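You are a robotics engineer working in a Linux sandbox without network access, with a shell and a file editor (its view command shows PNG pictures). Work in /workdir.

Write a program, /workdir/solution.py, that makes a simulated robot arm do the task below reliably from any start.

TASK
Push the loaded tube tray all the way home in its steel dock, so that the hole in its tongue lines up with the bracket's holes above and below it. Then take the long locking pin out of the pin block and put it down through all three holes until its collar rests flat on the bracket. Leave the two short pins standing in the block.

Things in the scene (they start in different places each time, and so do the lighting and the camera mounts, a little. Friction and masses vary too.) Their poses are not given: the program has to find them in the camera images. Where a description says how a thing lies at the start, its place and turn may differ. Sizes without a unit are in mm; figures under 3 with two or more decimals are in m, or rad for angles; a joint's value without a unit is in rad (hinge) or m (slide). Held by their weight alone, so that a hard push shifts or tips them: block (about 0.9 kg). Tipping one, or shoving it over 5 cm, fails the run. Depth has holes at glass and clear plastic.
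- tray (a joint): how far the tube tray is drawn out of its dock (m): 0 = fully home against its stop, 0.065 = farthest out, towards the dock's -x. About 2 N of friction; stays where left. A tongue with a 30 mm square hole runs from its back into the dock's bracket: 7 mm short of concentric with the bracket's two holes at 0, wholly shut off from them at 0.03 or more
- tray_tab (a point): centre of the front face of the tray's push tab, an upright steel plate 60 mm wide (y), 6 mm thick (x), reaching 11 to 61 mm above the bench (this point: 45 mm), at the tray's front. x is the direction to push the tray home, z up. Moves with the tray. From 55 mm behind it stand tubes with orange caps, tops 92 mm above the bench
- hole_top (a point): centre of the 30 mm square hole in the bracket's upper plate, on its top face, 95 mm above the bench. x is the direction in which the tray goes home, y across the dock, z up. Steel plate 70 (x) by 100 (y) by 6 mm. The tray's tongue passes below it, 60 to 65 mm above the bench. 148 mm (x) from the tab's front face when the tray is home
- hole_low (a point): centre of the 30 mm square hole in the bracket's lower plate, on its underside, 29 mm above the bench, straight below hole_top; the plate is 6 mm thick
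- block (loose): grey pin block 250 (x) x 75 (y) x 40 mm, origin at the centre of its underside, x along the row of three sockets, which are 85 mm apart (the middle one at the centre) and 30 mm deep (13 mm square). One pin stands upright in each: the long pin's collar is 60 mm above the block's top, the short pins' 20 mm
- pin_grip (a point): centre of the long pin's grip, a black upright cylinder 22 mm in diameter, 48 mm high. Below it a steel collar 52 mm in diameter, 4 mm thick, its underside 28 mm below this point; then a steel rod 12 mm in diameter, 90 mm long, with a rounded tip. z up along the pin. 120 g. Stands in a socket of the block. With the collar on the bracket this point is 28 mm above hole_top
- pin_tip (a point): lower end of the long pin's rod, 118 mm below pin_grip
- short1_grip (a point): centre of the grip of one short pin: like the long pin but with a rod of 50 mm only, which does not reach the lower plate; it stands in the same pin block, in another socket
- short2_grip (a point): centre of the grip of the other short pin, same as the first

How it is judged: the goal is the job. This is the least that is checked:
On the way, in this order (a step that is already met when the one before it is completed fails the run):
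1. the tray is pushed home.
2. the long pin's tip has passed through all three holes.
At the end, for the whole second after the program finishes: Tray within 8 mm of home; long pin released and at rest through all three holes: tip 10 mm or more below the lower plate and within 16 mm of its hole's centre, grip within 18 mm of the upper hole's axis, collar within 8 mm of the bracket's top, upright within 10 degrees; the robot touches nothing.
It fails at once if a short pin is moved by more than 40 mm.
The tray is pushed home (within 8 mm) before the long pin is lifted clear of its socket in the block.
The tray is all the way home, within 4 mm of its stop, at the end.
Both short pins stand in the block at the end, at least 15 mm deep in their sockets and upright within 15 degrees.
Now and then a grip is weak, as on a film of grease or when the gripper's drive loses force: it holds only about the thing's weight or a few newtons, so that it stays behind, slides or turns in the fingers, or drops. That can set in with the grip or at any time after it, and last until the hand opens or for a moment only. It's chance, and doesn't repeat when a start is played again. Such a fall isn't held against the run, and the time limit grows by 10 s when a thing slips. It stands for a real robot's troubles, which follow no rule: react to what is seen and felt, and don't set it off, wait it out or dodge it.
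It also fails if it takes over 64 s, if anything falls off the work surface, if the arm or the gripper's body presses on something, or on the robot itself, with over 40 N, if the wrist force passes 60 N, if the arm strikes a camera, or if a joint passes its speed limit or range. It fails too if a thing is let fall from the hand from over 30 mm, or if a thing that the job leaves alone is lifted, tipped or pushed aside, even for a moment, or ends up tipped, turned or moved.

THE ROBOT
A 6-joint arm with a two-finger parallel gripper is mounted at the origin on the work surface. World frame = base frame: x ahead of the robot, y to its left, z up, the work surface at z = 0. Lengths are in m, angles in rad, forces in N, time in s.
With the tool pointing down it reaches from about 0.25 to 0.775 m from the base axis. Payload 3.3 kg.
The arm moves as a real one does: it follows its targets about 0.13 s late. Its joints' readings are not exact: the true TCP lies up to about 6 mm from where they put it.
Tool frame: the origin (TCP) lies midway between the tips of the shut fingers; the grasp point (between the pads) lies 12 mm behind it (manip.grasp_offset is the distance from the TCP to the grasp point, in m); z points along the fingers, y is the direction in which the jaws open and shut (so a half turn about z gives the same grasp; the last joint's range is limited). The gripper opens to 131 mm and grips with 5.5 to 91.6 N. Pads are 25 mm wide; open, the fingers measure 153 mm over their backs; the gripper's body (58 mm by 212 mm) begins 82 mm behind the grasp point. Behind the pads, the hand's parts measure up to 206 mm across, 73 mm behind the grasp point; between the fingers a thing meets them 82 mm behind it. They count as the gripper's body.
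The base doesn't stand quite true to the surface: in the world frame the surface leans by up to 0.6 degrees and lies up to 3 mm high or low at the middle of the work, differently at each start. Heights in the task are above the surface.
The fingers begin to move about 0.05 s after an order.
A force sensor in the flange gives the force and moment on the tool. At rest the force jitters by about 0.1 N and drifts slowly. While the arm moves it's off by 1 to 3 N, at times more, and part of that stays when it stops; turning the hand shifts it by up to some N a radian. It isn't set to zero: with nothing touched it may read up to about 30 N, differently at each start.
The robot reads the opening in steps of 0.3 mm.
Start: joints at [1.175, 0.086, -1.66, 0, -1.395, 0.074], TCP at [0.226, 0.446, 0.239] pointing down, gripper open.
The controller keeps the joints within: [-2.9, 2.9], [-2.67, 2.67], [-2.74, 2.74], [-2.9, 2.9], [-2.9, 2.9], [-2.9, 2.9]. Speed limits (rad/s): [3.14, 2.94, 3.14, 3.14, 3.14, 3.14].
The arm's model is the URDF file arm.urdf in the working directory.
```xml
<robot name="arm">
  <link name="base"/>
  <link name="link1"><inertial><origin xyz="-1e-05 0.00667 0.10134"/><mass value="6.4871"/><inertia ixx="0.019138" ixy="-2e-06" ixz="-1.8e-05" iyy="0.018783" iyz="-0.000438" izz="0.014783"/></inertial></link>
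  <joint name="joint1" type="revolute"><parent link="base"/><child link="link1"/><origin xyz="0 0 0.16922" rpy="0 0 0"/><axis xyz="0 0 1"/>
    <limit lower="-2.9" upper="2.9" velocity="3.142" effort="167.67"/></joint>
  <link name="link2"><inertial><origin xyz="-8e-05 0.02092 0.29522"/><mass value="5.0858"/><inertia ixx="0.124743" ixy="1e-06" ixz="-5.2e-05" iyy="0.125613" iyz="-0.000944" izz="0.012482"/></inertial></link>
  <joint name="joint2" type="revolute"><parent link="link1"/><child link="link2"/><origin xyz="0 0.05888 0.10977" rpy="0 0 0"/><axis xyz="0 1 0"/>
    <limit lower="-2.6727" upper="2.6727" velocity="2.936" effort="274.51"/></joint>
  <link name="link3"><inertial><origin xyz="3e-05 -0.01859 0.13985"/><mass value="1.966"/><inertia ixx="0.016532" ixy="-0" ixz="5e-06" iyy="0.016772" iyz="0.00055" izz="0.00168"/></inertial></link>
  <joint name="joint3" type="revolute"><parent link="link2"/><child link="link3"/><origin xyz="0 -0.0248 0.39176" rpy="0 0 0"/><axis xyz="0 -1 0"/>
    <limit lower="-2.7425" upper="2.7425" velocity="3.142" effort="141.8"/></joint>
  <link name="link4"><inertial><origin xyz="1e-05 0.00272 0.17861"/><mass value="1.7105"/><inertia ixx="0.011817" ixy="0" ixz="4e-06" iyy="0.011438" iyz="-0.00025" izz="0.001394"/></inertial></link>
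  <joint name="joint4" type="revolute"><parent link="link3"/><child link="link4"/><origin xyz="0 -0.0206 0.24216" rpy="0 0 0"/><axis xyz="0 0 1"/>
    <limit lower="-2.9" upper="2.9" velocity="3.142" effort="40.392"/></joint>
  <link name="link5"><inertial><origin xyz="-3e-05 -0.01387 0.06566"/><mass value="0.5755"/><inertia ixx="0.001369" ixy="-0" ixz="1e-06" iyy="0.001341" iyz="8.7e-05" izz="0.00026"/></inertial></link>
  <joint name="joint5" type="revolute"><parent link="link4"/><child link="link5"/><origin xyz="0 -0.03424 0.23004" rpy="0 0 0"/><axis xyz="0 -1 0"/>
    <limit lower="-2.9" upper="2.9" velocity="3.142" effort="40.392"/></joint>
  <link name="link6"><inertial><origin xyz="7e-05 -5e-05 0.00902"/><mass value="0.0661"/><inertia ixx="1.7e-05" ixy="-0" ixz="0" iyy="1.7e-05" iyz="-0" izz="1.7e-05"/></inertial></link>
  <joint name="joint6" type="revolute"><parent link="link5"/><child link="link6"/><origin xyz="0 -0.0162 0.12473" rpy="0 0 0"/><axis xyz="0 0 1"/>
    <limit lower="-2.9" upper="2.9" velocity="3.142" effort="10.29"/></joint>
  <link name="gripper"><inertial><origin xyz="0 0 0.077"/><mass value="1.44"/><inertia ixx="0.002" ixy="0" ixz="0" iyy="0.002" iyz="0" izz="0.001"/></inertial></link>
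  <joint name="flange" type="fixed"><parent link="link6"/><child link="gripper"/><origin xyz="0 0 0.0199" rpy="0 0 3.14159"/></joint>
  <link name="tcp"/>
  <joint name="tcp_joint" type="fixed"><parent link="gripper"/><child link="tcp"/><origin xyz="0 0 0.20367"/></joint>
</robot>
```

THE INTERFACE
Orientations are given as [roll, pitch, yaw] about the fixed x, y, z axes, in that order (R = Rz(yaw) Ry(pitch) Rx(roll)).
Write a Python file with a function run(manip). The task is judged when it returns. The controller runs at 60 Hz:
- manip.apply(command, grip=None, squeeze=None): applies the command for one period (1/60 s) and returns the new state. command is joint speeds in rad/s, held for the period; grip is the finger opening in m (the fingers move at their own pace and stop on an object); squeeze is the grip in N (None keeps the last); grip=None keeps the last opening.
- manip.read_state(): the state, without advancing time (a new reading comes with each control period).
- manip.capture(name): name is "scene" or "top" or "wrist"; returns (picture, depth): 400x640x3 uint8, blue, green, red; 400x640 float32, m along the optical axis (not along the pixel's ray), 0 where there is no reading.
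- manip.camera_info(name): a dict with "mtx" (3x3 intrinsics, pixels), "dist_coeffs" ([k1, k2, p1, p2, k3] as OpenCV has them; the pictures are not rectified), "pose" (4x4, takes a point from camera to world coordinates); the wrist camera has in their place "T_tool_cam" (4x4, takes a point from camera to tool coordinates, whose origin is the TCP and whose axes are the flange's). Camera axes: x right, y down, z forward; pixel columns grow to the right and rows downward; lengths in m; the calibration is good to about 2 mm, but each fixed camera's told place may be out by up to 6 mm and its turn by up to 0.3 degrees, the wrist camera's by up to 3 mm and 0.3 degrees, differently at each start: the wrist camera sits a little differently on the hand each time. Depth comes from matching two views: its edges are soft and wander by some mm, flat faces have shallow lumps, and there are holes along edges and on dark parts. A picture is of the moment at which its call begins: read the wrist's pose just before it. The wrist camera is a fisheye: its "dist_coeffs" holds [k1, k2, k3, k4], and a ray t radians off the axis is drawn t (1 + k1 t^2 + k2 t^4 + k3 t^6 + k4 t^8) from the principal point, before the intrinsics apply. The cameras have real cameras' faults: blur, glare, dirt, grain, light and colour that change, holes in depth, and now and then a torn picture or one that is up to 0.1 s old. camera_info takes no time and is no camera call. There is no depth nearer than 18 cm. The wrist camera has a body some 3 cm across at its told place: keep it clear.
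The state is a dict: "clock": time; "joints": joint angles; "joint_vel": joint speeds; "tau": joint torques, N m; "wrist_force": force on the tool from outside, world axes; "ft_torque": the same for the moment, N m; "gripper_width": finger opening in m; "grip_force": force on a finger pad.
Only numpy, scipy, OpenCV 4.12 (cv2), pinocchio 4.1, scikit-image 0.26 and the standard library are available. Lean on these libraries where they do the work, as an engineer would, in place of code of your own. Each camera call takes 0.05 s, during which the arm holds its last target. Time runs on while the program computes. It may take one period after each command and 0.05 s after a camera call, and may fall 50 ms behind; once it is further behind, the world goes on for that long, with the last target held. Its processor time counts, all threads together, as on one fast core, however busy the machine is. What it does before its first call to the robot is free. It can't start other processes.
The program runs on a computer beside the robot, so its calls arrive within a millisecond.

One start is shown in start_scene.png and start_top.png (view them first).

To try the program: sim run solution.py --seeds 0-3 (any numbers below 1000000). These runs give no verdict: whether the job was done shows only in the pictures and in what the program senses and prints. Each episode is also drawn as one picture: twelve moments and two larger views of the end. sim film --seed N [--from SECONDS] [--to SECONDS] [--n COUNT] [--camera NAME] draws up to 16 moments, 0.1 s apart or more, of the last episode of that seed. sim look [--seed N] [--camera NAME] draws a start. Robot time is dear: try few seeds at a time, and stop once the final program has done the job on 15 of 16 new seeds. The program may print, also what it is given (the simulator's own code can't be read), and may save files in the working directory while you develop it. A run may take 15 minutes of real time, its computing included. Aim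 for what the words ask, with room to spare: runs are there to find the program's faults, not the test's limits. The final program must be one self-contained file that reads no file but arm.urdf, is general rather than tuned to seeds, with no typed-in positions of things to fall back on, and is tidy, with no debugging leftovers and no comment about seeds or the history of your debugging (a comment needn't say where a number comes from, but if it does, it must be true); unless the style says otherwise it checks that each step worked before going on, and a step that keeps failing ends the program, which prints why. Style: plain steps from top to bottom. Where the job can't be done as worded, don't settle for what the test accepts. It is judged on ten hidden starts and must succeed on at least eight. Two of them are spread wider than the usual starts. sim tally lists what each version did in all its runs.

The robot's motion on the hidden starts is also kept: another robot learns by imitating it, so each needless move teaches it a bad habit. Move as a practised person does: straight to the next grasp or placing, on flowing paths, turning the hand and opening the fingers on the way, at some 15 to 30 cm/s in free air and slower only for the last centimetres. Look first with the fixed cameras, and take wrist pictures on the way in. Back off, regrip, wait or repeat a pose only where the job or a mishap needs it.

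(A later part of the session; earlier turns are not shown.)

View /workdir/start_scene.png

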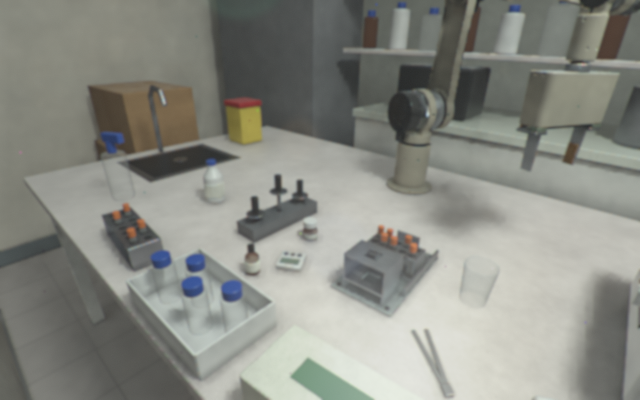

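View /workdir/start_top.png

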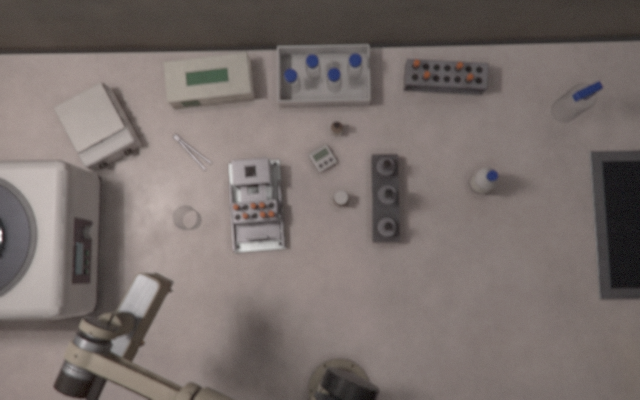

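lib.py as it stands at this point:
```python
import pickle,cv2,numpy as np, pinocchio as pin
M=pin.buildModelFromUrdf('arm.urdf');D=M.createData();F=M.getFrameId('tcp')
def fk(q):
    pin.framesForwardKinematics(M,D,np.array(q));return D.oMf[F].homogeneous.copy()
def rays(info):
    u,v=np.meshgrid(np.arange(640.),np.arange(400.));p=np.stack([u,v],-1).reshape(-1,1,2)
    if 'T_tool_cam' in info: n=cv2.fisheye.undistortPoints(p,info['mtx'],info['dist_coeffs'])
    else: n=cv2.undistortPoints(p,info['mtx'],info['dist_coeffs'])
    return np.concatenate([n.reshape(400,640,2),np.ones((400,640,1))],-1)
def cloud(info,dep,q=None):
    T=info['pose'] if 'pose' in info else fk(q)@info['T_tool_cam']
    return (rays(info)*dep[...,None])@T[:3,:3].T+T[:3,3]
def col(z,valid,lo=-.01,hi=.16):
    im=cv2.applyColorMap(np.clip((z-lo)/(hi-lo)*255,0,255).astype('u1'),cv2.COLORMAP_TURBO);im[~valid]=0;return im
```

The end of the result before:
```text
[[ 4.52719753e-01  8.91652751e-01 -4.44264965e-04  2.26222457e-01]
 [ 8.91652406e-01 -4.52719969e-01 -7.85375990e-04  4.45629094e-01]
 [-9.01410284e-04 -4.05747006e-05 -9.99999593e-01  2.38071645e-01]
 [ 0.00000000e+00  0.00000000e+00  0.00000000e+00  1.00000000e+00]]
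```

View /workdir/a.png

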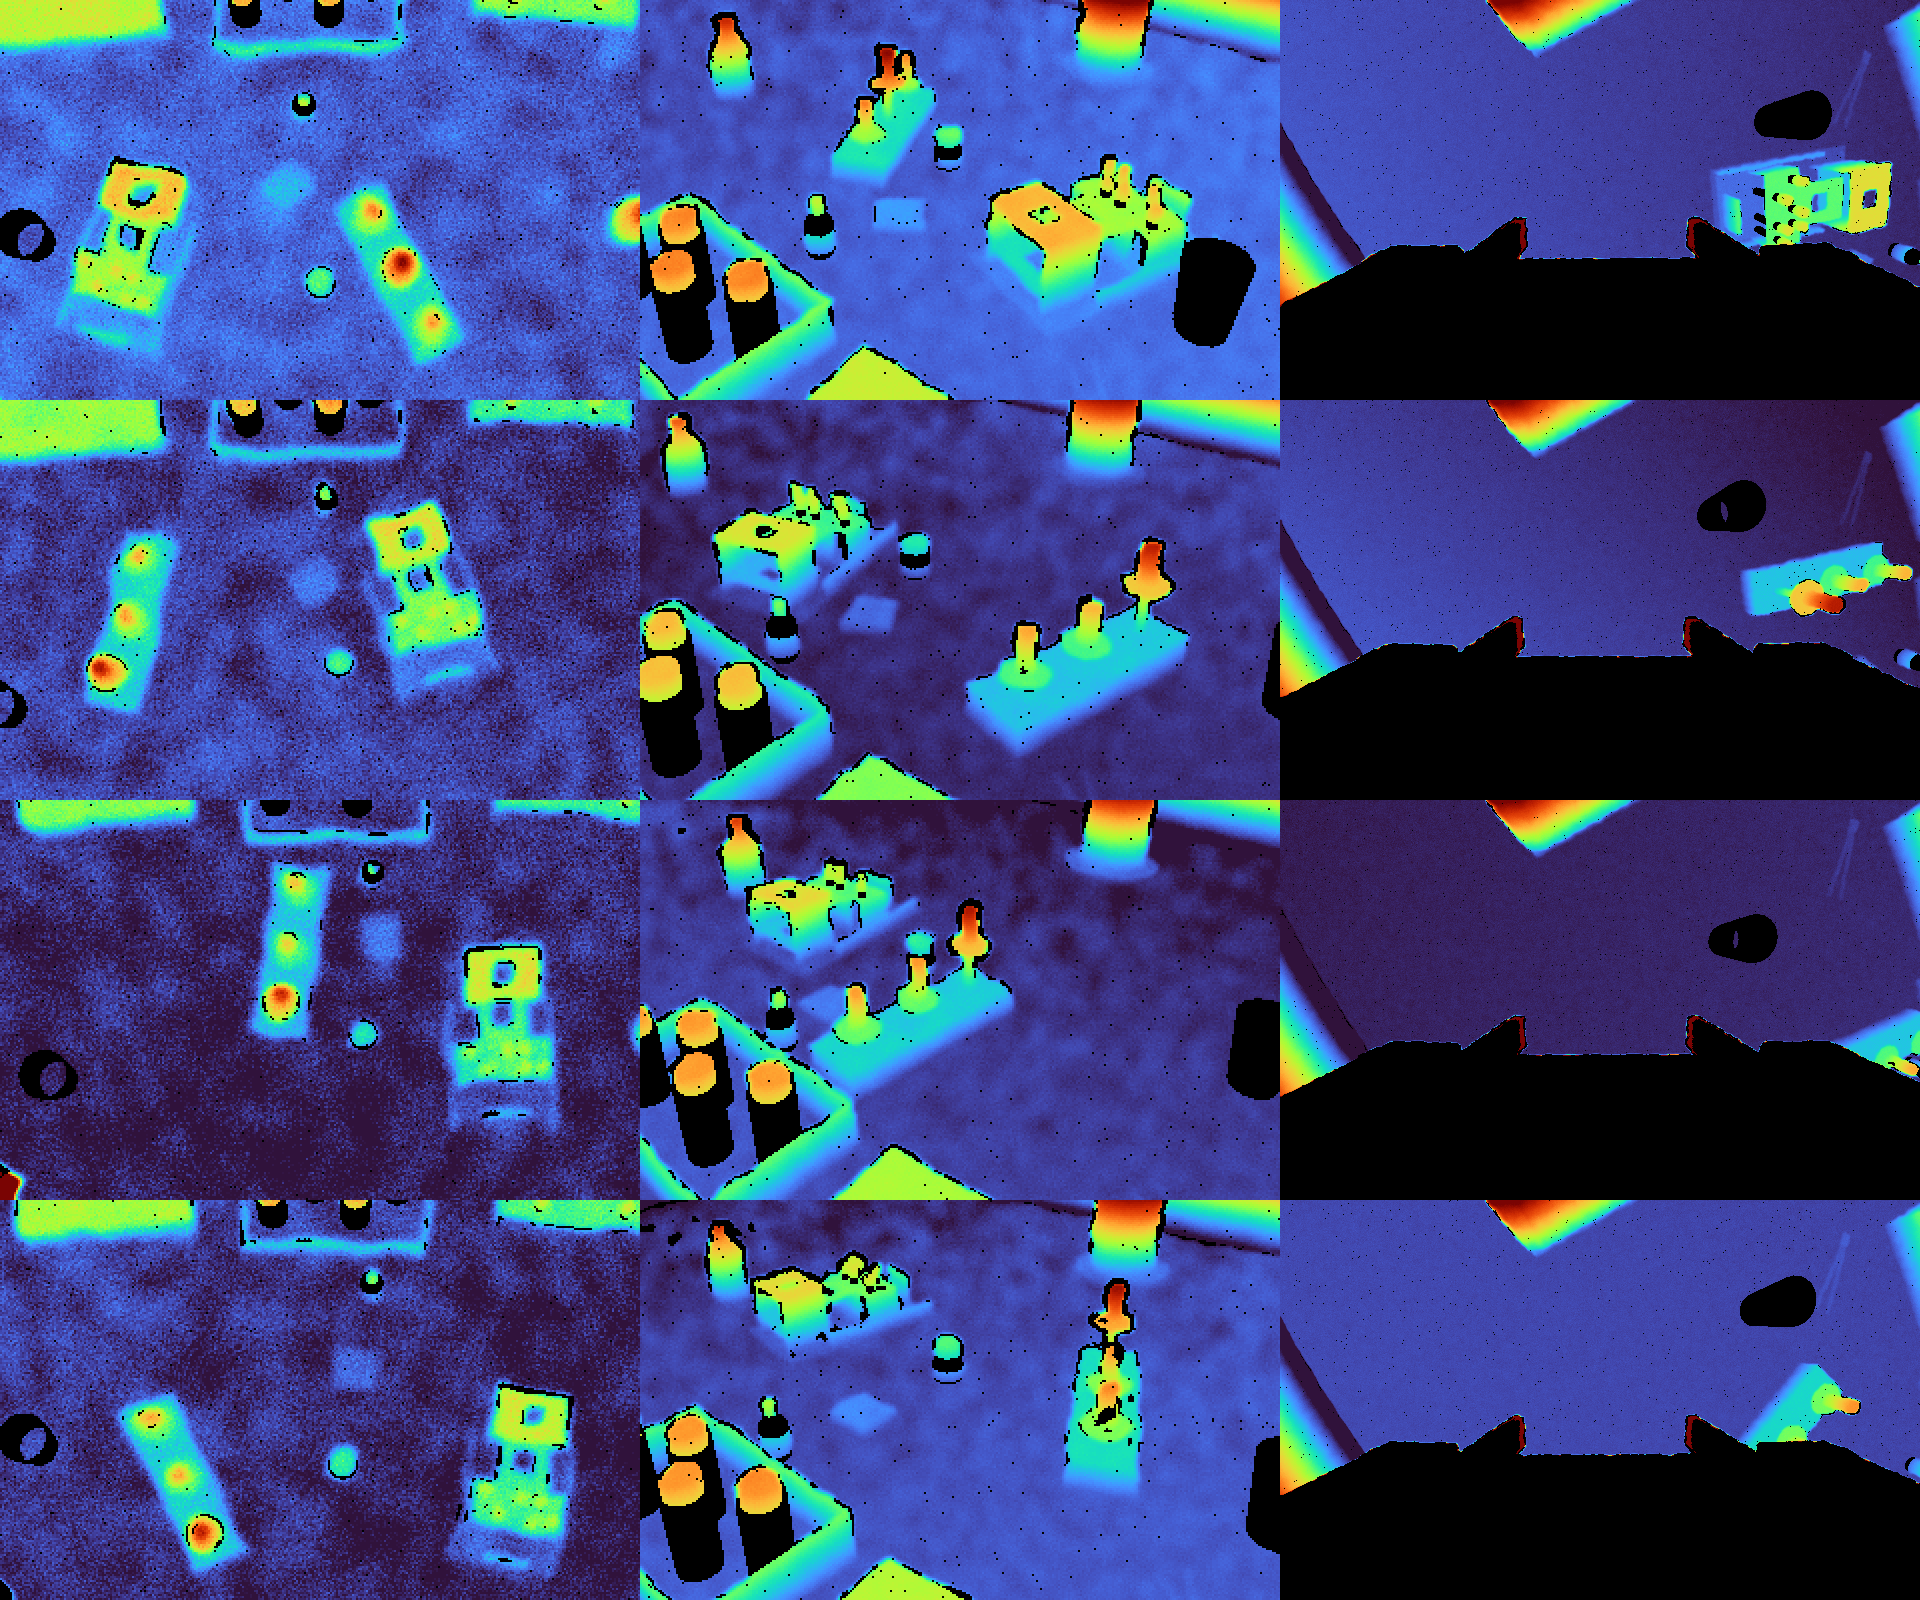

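```bash
cd /workdir; cat > v3.py <<'E'
from lib import *
ims=[]
for s in range(8):
    d=pickle.load(open(f'data/s{s}.pkl','rb'))
    for n in ('top','wrist'):
        dep=d[n][0][1];P=cloud(d[n+'_info'],dep,d['state']['joints'])[dep>0]
        P=P[(P[:,0]>.2)&(P[:,0]<.8)&(abs(P[:,1])<.6)&(abs(P[:,2])<.03)]
        k=np.ones(len(P),bool);A=np.c_[P[:,0]-.5,P[:,1],np.ones(len(P))]
        for t in(.01,.006,.006):
            c=np.linalg.lstsq(A[k],P[k,2],rcond=None)[0];k=abs(A@c-P[:,2])<t
        print(s,n,c.round(4),(A@c-P[:,2])[k].std().round(4))
    dep=d['top'][0][1];P=cloud(d['top_info'],dep)
    print('  diff',np.std((d['top'][0][1]-d['top'][1][1])[(dep>0)&(d['top'][1][1]>0)].clip(-.02,.02)))
    if s==0:
        for u,v in((231,176),(214,246),(362,211)):print(P[v-2:v+3,u-2:u+3].reshape(-1,3).mean(0))
E
python v3.py
cat > probe.py <<'E'
import numpy as np, pickle, pinocchio as pin
from scipy.spatial.transform import Rotation as Rot
M=pin.buildModelFromUrdf('arm.urdf');D=M.createData();F=M.getFrameId('tcp')
def down(y): return Rot.from_euler('xyz',[np.pi,0,y]).as_matrix()
def run(m):
    s=m.read_state();q=s['joints'].copy();log=[];pics=[]
    def go(p,y,T,g=None):
        nonlocal q
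        pin.framesForwardKinematics(M,D,q);p0=D.oMf[F].translation.copy();R0=D.oMf[F].rotation.copy();w=pin.log3(down(y)@R0.T)
        n=int(T*60)
        for i in range(n+30):
            t=min(1,(i+1)/n);t=t**3*(10-15*t+6*t*t)
            pin.framesForwardKinematics(M,D,q);J=pin.computeFrameJacobian(M,D,q,F,pin.LOCAL_WORLD_ALIGNED)
            e=np.r_[p0+t*(np.array(p)-p0)-D.oMf[F].translation,pin.log3(pin.exp3(w*t)@R0@D.oMf[F].rotation.T)]
            dq=np.linalg.solve(J,e);q=q+dq;s=m.apply(dq*60,grip=g);log.append((q.copy(),s))
        pics.append((m.read_state(),m.capture('wrist'),m.capture('wrist')))
    y=-.25;x=np.array([np.cos(y),np.sin(y),0]);h=np.array([.59,.245,0])
    go(h-.24*x+[0,0,.22],y,1.5,0.)
    go(h-.24*x+[0,0,.14],y,.8)
    go(h-.16*x+[0,0,.14],y,.8)
    go(h-.06*x+[0,0,.14],y,.8)
    go(h+[0,0,.22],y,.8)
    go([.49,-.10,.25],0,1.8,.06)
    go([.49,-.10,.18],0,.8,.06)
    pickle.dump((log,pics,m.camera_info('wrist')),open('/workdir/data/probe.pkl','wb'))
E
```

```text
0 top [0.0003 0.0076 0.0079] 0.0032
0 wrist [-0.0104 -0.0001 -0.0017] 0.0011
  diff 0.0074627534
[0.60830579 0.2632662  0.03125056]
[0.41169481 0.30584139 0.04006004]
[ 0.49234755 -0.09698809  0.15030465]
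1 top [-0.0087  0.0042  0.0002] 0.0032
1 wrist [-0.0158 -0.0071 -0.0022] 0.001
  diff 0.007756731
2 top [0.0056 0.0075 0.0033] 0.0032
2 wrist [-0.002  -0.0004 -0.0027] 0.0011
  diff 0.0076803286
3 top [ 0.0104 -0.0003 -0.0068] 0.0032
3 wrist [ 0.0013 -0.0029 -0.004 ] 0.001
  diff 0.0075182347
4 top [-0.0067 -0.001   0.0024] 0.0032
4 wrist [-0.0132 -0.0101 -0.0027] 0.0011
  diff 0.0077051907
5 top [ 0.0019  0.009  -0.0078] 0.0032
5 wrist [-0.0057  0.0027 -0.0048] 0.001
  diff 0.007597122
6 top [-0.0045 -0.0021  0.0002] 0.0032
6 wrist [-0.0154 -0.0051  0.0041] 0.0011
  diff 0.0075539537
7 top [ 0.0073  0.0086 -0.0052] 0.0032
7 wrist [-0.0018 -0.0007  0.0024] 0.001
  diff 0.007678485
```

```bash
cd /workdir; sed -i 's/h=np.array(\[.59,.245,0\])/h=np.array([.602,.255,0])/' probe.py; sim run probe.py --seeds 0; cat > v4.py <<'E'
from lib import *
log,pics,info=pickle.load(open('data/probe.pkl','rb'))
ims=[]
for s,(im,dep),_ in pics:
    P=cloud(info,dep,s['joints']);ims.append(np.hstack([im,col(P[...,2],dep>0)]))
ims.append(ims[0]*0)
cv2.imwrite('a.png',np.hstack([np.vstack(ims[:4]),np.vstack(ims[4:])]))
for q,s in log[:260:5]: print(round(s['clock'],2),(fk(q)[:3,3]*1e3).round(1),(fk(s['joints'])[:3,3]*1e3).round(1),s['wrist_force'].round(1),round(s['gripper_width'],4),round(s['grip_force'],1))
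E
python v4.py; ls pics
```

View /workdir/a.png

```text
seed 0: ran (12.87 s, 0.07 s of it while the program computed)
  peaks (forces smoothed over 0.04 s; joint_speed as a share of its limit): {'wrist_N': 1.36, 'joint_speed': 0.37}
seed 0 drawn, picture: /workdir/pics/film_9_0.png
1 run
0.02 [226.2 445.6 238.1] [226.2 445.6 238.1] [ 2.9  5.  -8.2] 0.1311 0.0
0.1 [226.6 445.3 238. ] [226.2 445.6 238.1] [ 2.7  4.8 -8.2] 0.1262 0.0
0.18 [228.4 443.7 237.8] [226.2 445.6 238.1] [ 2.7  5.3 -8. ] 0.1096 0.0
0.27 [232.3 440.1 237.3] [227.  445.2 238.2] [ 2.2  4.9 -8.8] 0.0906 0.0
0.35 [238.6 434.2 236.5] [230.4 443.2 239. ] [ 2.3  7.3 -7.2] 0.0712 0.0
0.43 [247.5 426.1 235.4] [235.7 438.  238.7] [ 2.1  4.9 -7.6] 0.0516 0.0
0.52 [258.7 415.9 234. ] [243.6 430.9 237.7] [ 3.   5.7 -9.1] 0.0322 0.0
0.6 [271.7 404.  232.3] [253.7 421.6 236.4] [ 2.3  4.8 -8.2] 0.0126 0.0
0.68 [286.  390.9 230.5] [266.  410.4 234.9] [ 2.   5.5 -8. ] 0.0021 0.0
0.77 [300.8 377.3 228.7] [279.7 397.9 233.2] [ 2.3  3.8 -6.2] 0.0006 0.0
0.85 [315.5 363.8 226.8] [294.3 384.6 231.4] [ 5.9  2.  -8. ] 0.0003 0.0
0.93 [329.4 351.1 225.1] [309.1 371.1 229.6] [  5.7   2.3 -10.1] 0.0003 0.0
1.02 [341.7 339.8 223.5] [323.3 358.  227.9] [ 7.9  2.3 -8.9] 0.0003 0.0
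1.1 [352.  330.4 222.2] [336.4 346.1 226.8] [ 7.1  1.3 -9. ] 0.0003 0.0
1.18 [359.9 323.1 221.2] [347.6 336.  226.6] [ 7.8  0.3 -8.3] 0.0003 0.0
1.27 [365.2 318.2 220.5] [356.5 327.7 226.2] [ 7.   0.5 -8.3] 0.0003 0.0
1.35 [368.2 315.5 220.2] [362.8 321.4 225.2] [ 7.1  0.3 -9.5] 0.0003 0.0
1.43 [369.3 314.5 220. ] [366.6 317.5 224.3] [ 7.6 -1.  -8.4] 0.0003 0.0
1.52 [369.5 314.4 220. ] [368.7 315.7 223.4] [ 7.4  0.2 -8.3] 0.0003 0.0
1.6 [369.5 314.4 220. ] [369.4 315.2 222.5] [ 7.   0.5 -8.6] 0.0003 0.0
1.68 [369.5 314.4 220. ] [369.5 315.2 221.9] [ 7.   0.4 -8.5] 0.0003 0.0
1.77 [369.5 314.4 220. ] [369.6 315.2 221.5] [ 7.2  0.2 -8.8] 0.0003 0.0
1.85 [369.5 314.4 220. ] [369.7 315.2 221.3] [ 7.5  0.4 -8.6] 0.0003 0.0
1.93 [369.5 314.4 220. ] [369.8 315.1 221.2] [ 7.5  0.2 -8.4] 0.0003 0.0
2.12 [369.5 314.4 220. ] [369.7 314.8 220.7] [ 7.   0.2 -8.5] 0.0003 0.0
2.2 [369.5 314.4 218.7] [369.6 314.7 220.5] [ 6.9  0.2 -8.7] 0.0003 0.0
2.28 [369.5 314.4 213.4] [369.8 314.8 219.8] [ 7.   0.3 -7.7] 0.0003 0.0
2.37 [369.5 314.4 203.2] [370.1 315.1 216.2] [ 6.5 -0.1 -7.8] 0.0003 0.0
2.45 [369.5 314.4 189.3] [370.2 315.2 208. ] [ 6.9  0.7 -7.4] 0.0003 0.0
2.53 [369.5 314.4 173.8] [370.  315.  195.3] [ 4.9 -0.4 -7.1] 0.0003 0.0
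2.62 [369.5 314.4 159.3] [369.7 314.6 180.2] [ 7.  -0.2 -8.3] 0.0003 0.0
2.7 [369.5 314.4 148.3] [369.3 314.3 165.1] [ 7.   0.7 -9.7] 0.0003 0.0
2.78 [369.5 314.4 142. ] [368.9 313.8 152.4] [  8.2   0.  -10.6] 0.0003 0.0
2.87 [369.5 314.4 140.1] [368.7 313.7 144. ] [ 6.9 -0.8 -9.1] 0.0003 0.0
2.95 [369.5 314.4 140. ] [369.  313.9 140.6] [ 7.4  0.  -8.6] 0.0003 0.0
3.03 [369.5 314.4 140. ] [369.5 314.4 140.3] [ 7.4 -0.3 -8.5] 0.0003 0.0
3.12 [369.5 314.4 140. ] [369.6 314.6 140.3] [ 7.7 -0.3 -8.5] 0.0003 0.0
3.2 [369.5 314.4 140. ] [369.7 314.6 140.3] [ 7.3 -0.3 -8.3] 0.0003 0.0
3.28 [369.5 314.4 140. ] [369.7 314.6 140.3] [ 7.2 -0.2 -8.3] 0.0003 0.0
3.37 [369.5 314.4 140. ] [369.7 314.6 140.3] [ 7.3 -0.4 -8.2] 0.0003 0.0
3.55 [369.6 314.3 140. ] [369.7 314.6 140.3] [ 7.6 -0.3 -8.2] 0.0003 0.0
3.63 [372.2 313.7 140. ] [369.8 314.6 140.3] [ 7.  -0.1 -8.9] 0.0003 0.0
3.72 [379.3 311.9 140. ] [370.7 313.4 140. ] [ 6.   0.  -8.5] 0.0003 0.0
3.8 [390.8 308.9 140. ] [375.3 311.4 139.3] [ 5.9 -0.6 -8.2] 0.0003 0.0
3.88 [405.2 305.2 140. ] [386.  309.9 139.8] [ 6.8 -0.2 -8.5] 0.0003 0.0
3.97 [420.1 301.4 140. ] [400.5 307.6 140.3] [ 6.5  0.2 -8.9] 0.0003 0.0
4.05 [433.  298.1 140. ] [415.4 303.9 140.2] [ 7.3 -0.2 -8.2] 0.0003 0.0
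4.13 [442.  295.9 140. ] [429.2 300.2 139.8] [ 7.8 -2.5 -8.5] 0.0003 0.0
4.22 [446.2 294.8 140. ] [439.4 297.  139.5] [ 8.5 -1.1 -7.7] 0.0003 0.0
4.3 [447.  294.6 140. ] [445.4 295.2 139.5] [ 8.1 -0.5 -8.4] 0.0003 0.0
4.38 [447.  294.6 140. ] [447.2 294.6 139.7] [ 6.7 -0.3 -8.9] 0.0003 0.0
4.47 [447.  294.6 140. ] [447.2 294.5 139.9] [ 6.6 -0.  -9. ] 0.0003 0.0
film_9_0.png
```

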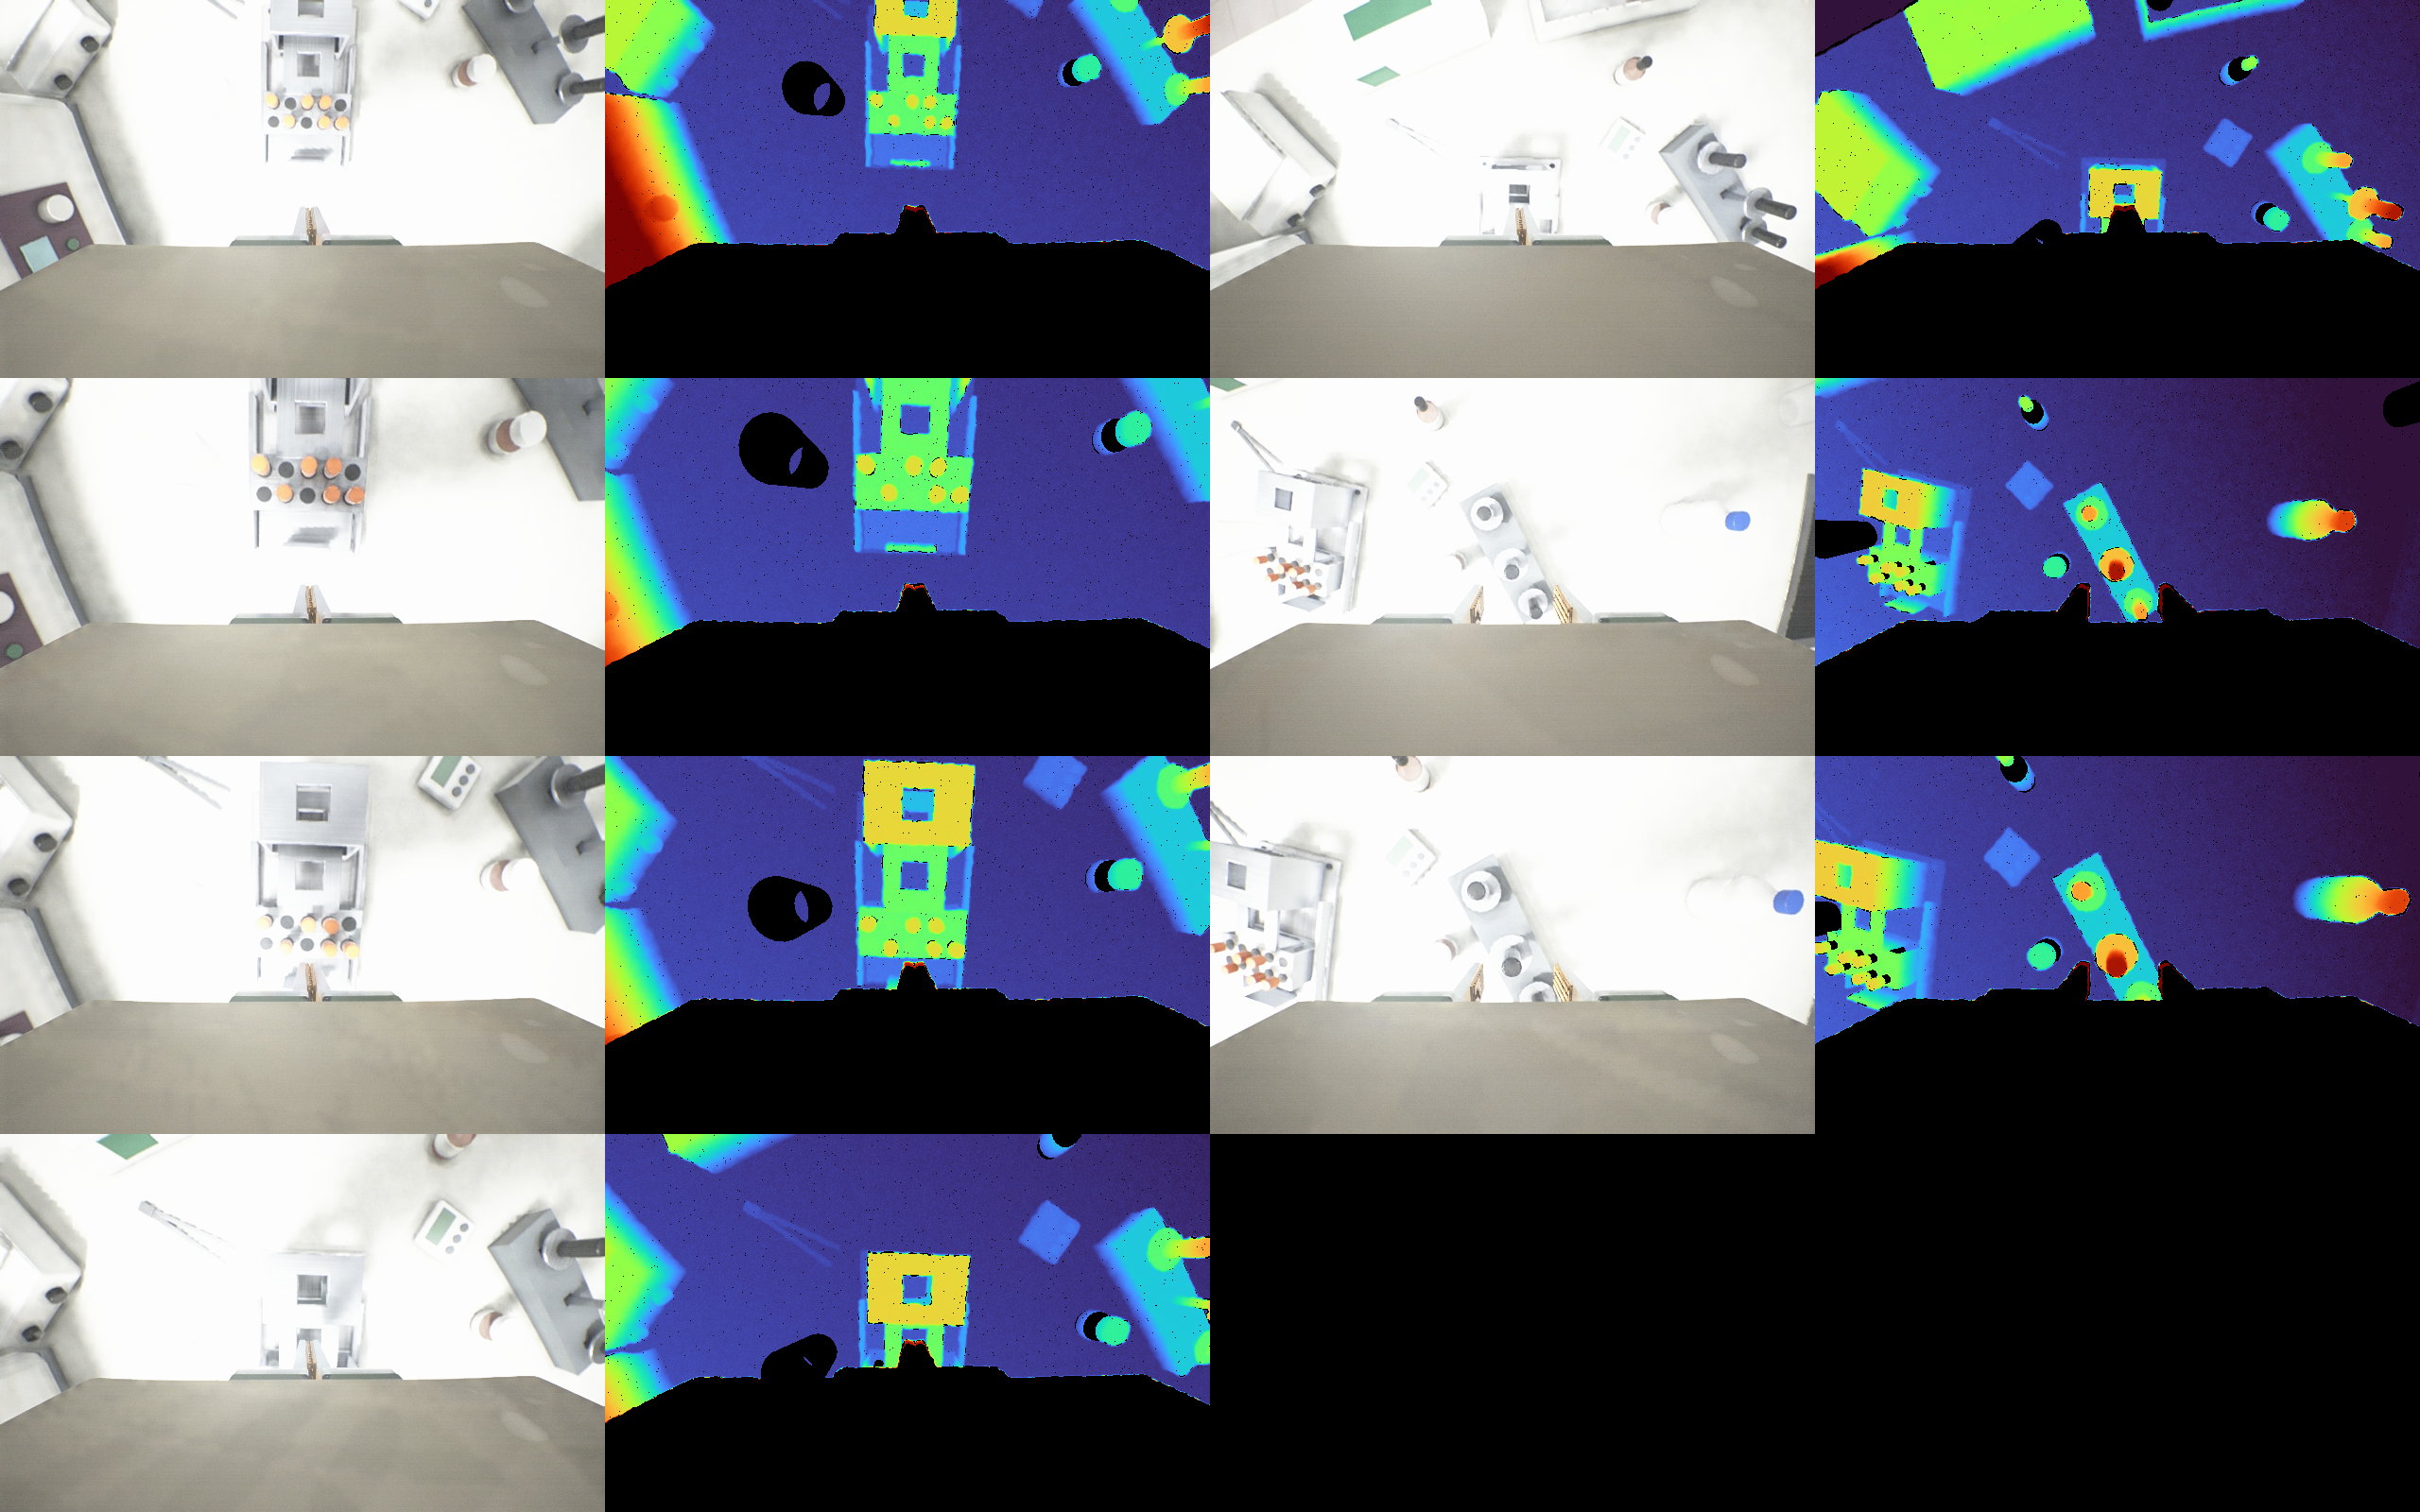

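```bash
cd /workdir; cat > v5.py <<'E'
from lib import *
log,pics,info=pickle.load(open('data/probe.pkl','rb'))
def level(P,c0):
    Q=P[(np.hypot(*(P[:,:2]-c0).T)<.25)&(abs(P[:,2])<.015)]
    k=np.ones(len(Q),bool);A=np.c_[Q[:,:2]-c0,np.ones(len(Q))]
    for t in(.005,.003,.002):
        c=np.linalg.lstsq(A[k],Q[k,2],rcond=None)[0];k=abs(A@c-Q[:,2])<t
    P=P.copy();P[:,2]-=np.c_[P[:,:2]-c0,np.ones(len(P))]@c;return P,c
ims=[]
y=-.25;R=np.array([[np.cos(y),-np.sin(y)],[np.sin(y),np.cos(y)]]);h=np.array([.602,.255])
for i,(s,*fr) in enumerate(pics):
  for j,(im,dep) in enumerate(fr):
    P=cloud(info,dep,s['joints'])[dep>0];P,c=level(P,h if i<5 else np.array([.49,-.1]))
    if i<5:
        L=np.c_[(P[:,:2]-h)@R,P[:,2]]*1e3
        k=(abs(L[:,0])<45)&(abs(L[:,1])<60)&(abs(L[:,2]-95)<5)
        print(i,c.round(4),np.median(L[k,2]).round(1) if k.any() else 0,cv2.minAreaRect(L[k,:2].astype('f4')) if k.any() else 0)
        if j==0 and i<4:
            o=np.zeros((1000,560,3),'u1');L=L[np.argsort(L[:,2])];C=col(L[:,2:]/1e3,np.ones((len(L),1),bool))[:,0]
            for p,cc in zip(L,C):
                if abs(p[1])<95 and -260<p[0]<80:cv2.circle(o,(int(280-p[1]*3),int(240-p[0]*3)),2,cc.tolist(),-1)
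            for x in range(-240,80,20):cv2.putText(o,str(x),(0,240-x*3),0,.5,(255,255,255));cv2.line(o,(0,240-x*3),(560,240-x*3),(128,128,128))
            for x in range(-80,81,20):cv2.line(o,(280-3*x,0),(280-3*x,1000),(128,128,128))
            ims.append(o)
        if i==1 and j==0:
            for x in range(-224,-40,4):
                k=(abs(L[:,0]-x)<2);print(x,[int(np.median(L[k&(abs(L[:,1]-yy)<3),2])) if (k&(abs(L[:,1]-yy)<3)).any() else None for yy in range(-5,80,8)])
    else:
        L=P*1e3;r=np.hypot(L[:,0]-492,L[:,1]+97)
        for z,t in((152,5),(104,4)):
            k=(r<40)&(abs(L[:,2]-z)<t);print(i,c.round(4),z,k.sum(),np.median(L[k,2]).round(1),L[k,:2].mean(0).round(1),cv2.minEnclosingCircle(L[k,:2].astype('f4')))
cv2.imwrite('a.png',np.hstack(ims))
E
python v5.py
```

View /workdir/a.png

View /workdir/pics/film_9_0.png

```text
0 [-0.0073  0.0068 -0.0017] 95.2 ((-26.266687393188477, -4.788135528564453), (37.39041519165039, 100.8579330444336), 0.018994169309735298)
0 [-0.0071  0.007  -0.0016] 95.2 ((-25.689373016357422, -4.949562072753906), (99.18832397460938, 38.601749420166016), 89.95854949951172)
1 [-0.0074  0.0067 -0.0013] 0 0
-224 [10, 16, 21, 18, 14, 7, 5, 5, 5, 5, 8]
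-220 [26, 42, 25, None, 20, 16, 10, 7, 9, 9, 22]
-216 [52, 56, 55, 55, 55, 19, 13, 12, 12, 13, 26]
-212 [60, 60, 61, 60, 60, 15, 13, 13, 12, 16, 27]
-208 [31, 40, 35, 32, 33, 13, 12, 13, 13, 19, 27]
-204 [12, 13, 12, 12, 12, 12, 13, 12, 13, 17, 23]
-200 [13, 12, 13, 12, 13, 13, 13, 13, 12, 18, 24]
-196 [12, 12, 13, 13, 12, 12, 13, 13, 12, 23, 16]
-192 [13, 13, 13, 12, 12, 12, 13, 13, 12, 22, 16]
-188 [13, 13, 13, 13, 13, 13, 12, 13, 12, 20, 18]
-184 [12, 12, 13, 13, 12, 13, 12, 12, 12, 23, 21]
-180 [13, 13, 12, 13, 12, 13, 12, 12, 12, 22, 18]
-176 [12, 12, 13, 13, 12, 13, 13, 12, 12, 19, 21]
-172 [12, 12, 13, 13, 13, 13, 13, 13, 13, 17, 22]
-168 [57, 41, 44, 60, 54, 43, 16, 15, 17, 18, None]
-164 [63, 63, 63, 63, 62, 63, 62, 63, 62, 44, 6]
-160 [63, 63, 63, 63, 64, 62, 63, 63, 62, None, 18]
-156 [63, 63, 63, 91, 91, 63, 63, 63, 63, 50, 17]
-152 [63, 63, 63, 91, 91, 63, 64, 64, 63, 41, 19]
-148 [63, 63, 63, 91, 91, 63, 63, 63, 62, 46, 15]
-144 [63, 63, 62, 76, 85, 63, 63, 63, 63, 38, 20]
-140 [63, 63, 63, 63, 64, 63, 63, 63, 62, 43, 12]
-136 [63, 63, 63, 62, 63, 63, 63, 63, 62, 42, 18]
-132 [87, 76, 63, 63, 63, 63, 81, 64, 62, 35, 13]
-128 [92, 91, 63, 63, 63, 63, 92, 90, 62, 38, 16]
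-124 [92, 91, 63, 63, 63, 63, 92, 92, 64, 32, 7]
-120 [91, 87, 63, 63, 63, 63, 92, 91, 55, 35, 14]
-116 [78, 70, 63, 63, 63, 63, 76, 81, 66, 31, 10]
-112 [65, 64, 64, 64, 64, 63, 63, 67, 62, 30, 13]
-108 [64, 64, 64, 64, 64, 57, 61, 53, 58, 33, 9]
-104 [64, 64, 64, 64, 64, 56, 50, 48, 47, 36, 4]
-100 [64, 64, 64, 65, 64, 54, None, 26, None, 29, 3]
-96 [64, 64, 64, 64, 64, 51, 12, 16, 18, 27, 5]
-92 [64, 64, 64, 64, 64, 35, 6, 6, 6, 27, 7]
-88 [55, 56, 63, 64, 64, 25, 5, 5, 6, 25, 2]
-84 [None, None, 63, 65, 64, 42, 6, 5, 6, 25, 4]
-80 [None, None, 62, 65, 64, 53, 6, 6, 5, 26, 9]
-76 [20, 19, 63, 64, 64, 18, 5, 6, 5, 27, 2]
-72 [10, 13, 63, 64, 64, 20, 5, 6, 6, 27, 7]
-68 [6, 6, 53, 64, 64, 21, 6, 6, 6, 27, 3]
-64 [6, 5, 32, 64, 64, 17, 6, 6, 6, 27, 1]
-60 [7, 6, 59, 64, 64, 19, 6, 6, 6, 27, 0]
-56 [63, 63, 63, 64, 64, 18, 6, 6, 6, 27, 2]
-52 [63, 63, 64, 64, 64, 17, 6, 5, 6, 27, 1]
-48 [63, 63, 64, 64, 64, 30, 9, 5, 6, 26, 4]
-44 [63, 64, 64, 64, 64, 34, 50, 6, 6, 27, 3]
1 [-0.0075  0.0067 -0.0013] 0 0
2 [-0.0071  0.0076 -0.001 ] 95.2 ((-10.526960372924805, -6.777828216552734), (101.91929626464844, 70.7410888671875), 88.77166748046875)
2 [-0.0073  0.0075 -0.0011] 95.2 ((-10.991228103637695, -6.682491302490234), (102.1685562133789, 70.74162292480469), 88.3198013305664)
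3 [-0.0081  0.0088 -0.0006] 95.2 ((-12.069271087646484, -6.302146911621094), (101.36898040771484, 68.93408966064453), 87.94073486328125)
3 [-0.0081  0.0089 -0.0006] 95.2 ((-11.264245986938477, -6.834587097167969), (101.70465850830078, 67.46980285644531), 89.99764251708984)
4 [-0.0084  0.0095 -0.0006] 95.2 ((-11.842323303222656, -6.461139678955078), (99.08283996582031, 67.50814056396484), 89.0843505859375)
4 [-0.0081  0.0096 -0.0005] 95.2 ((-12.384944915771484, -6.58660888671875), (99.26547241210938, 67.80990600585938), 88.31755828857422)
5 [-0.0086  0.0141 -0.0022] 152 188 152.0 [484.9 -94.2] ((484.01373291015625, -93.73240661621094), 10.271381378173828)
5 [-0.0086  0.0141 -0.0022] 104 503 104.0 [489.4 -94.2] ((482.8082580566406, -93.90137481689453), 25.104469299316406)
5 [-0.0088  0.0141 -0.0022] 152 182 152.1 [484.7 -94.6] ((483.985595703125, -94.39210510253906), 10.229937553405762)
5 [-0.0088  0.0141 -0.0022] 104 519 104.0 [489.4 -93.5] ((483.156982421875, -93.9332046508789), 24.9271183013916)
6 [-0.0087  0.014  -0.0019] 152 345 152.0 [485.3 -94.8] ((485.39532470703125, -81.67599487304688), 23.089048385620117)
6 [-0.0087  0.014  -0.0019] 104 850 104.1 [490.1 -94.6] ((481.2378845214844, -95.34191131591797), 27.245922088623047)
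6 [-0.0086  0.014  -0.0019] 152 342 152.0 [485.4 -95.1] ((483.0509033203125, -85.37923431396484), 19.29194450378418)
6 [-0.0086  0.014  -0.0019] 104 840 104.1 [490.1 -94.8] ((482.90728759765625, -94.77578735351562), 25.422685623168945)
```

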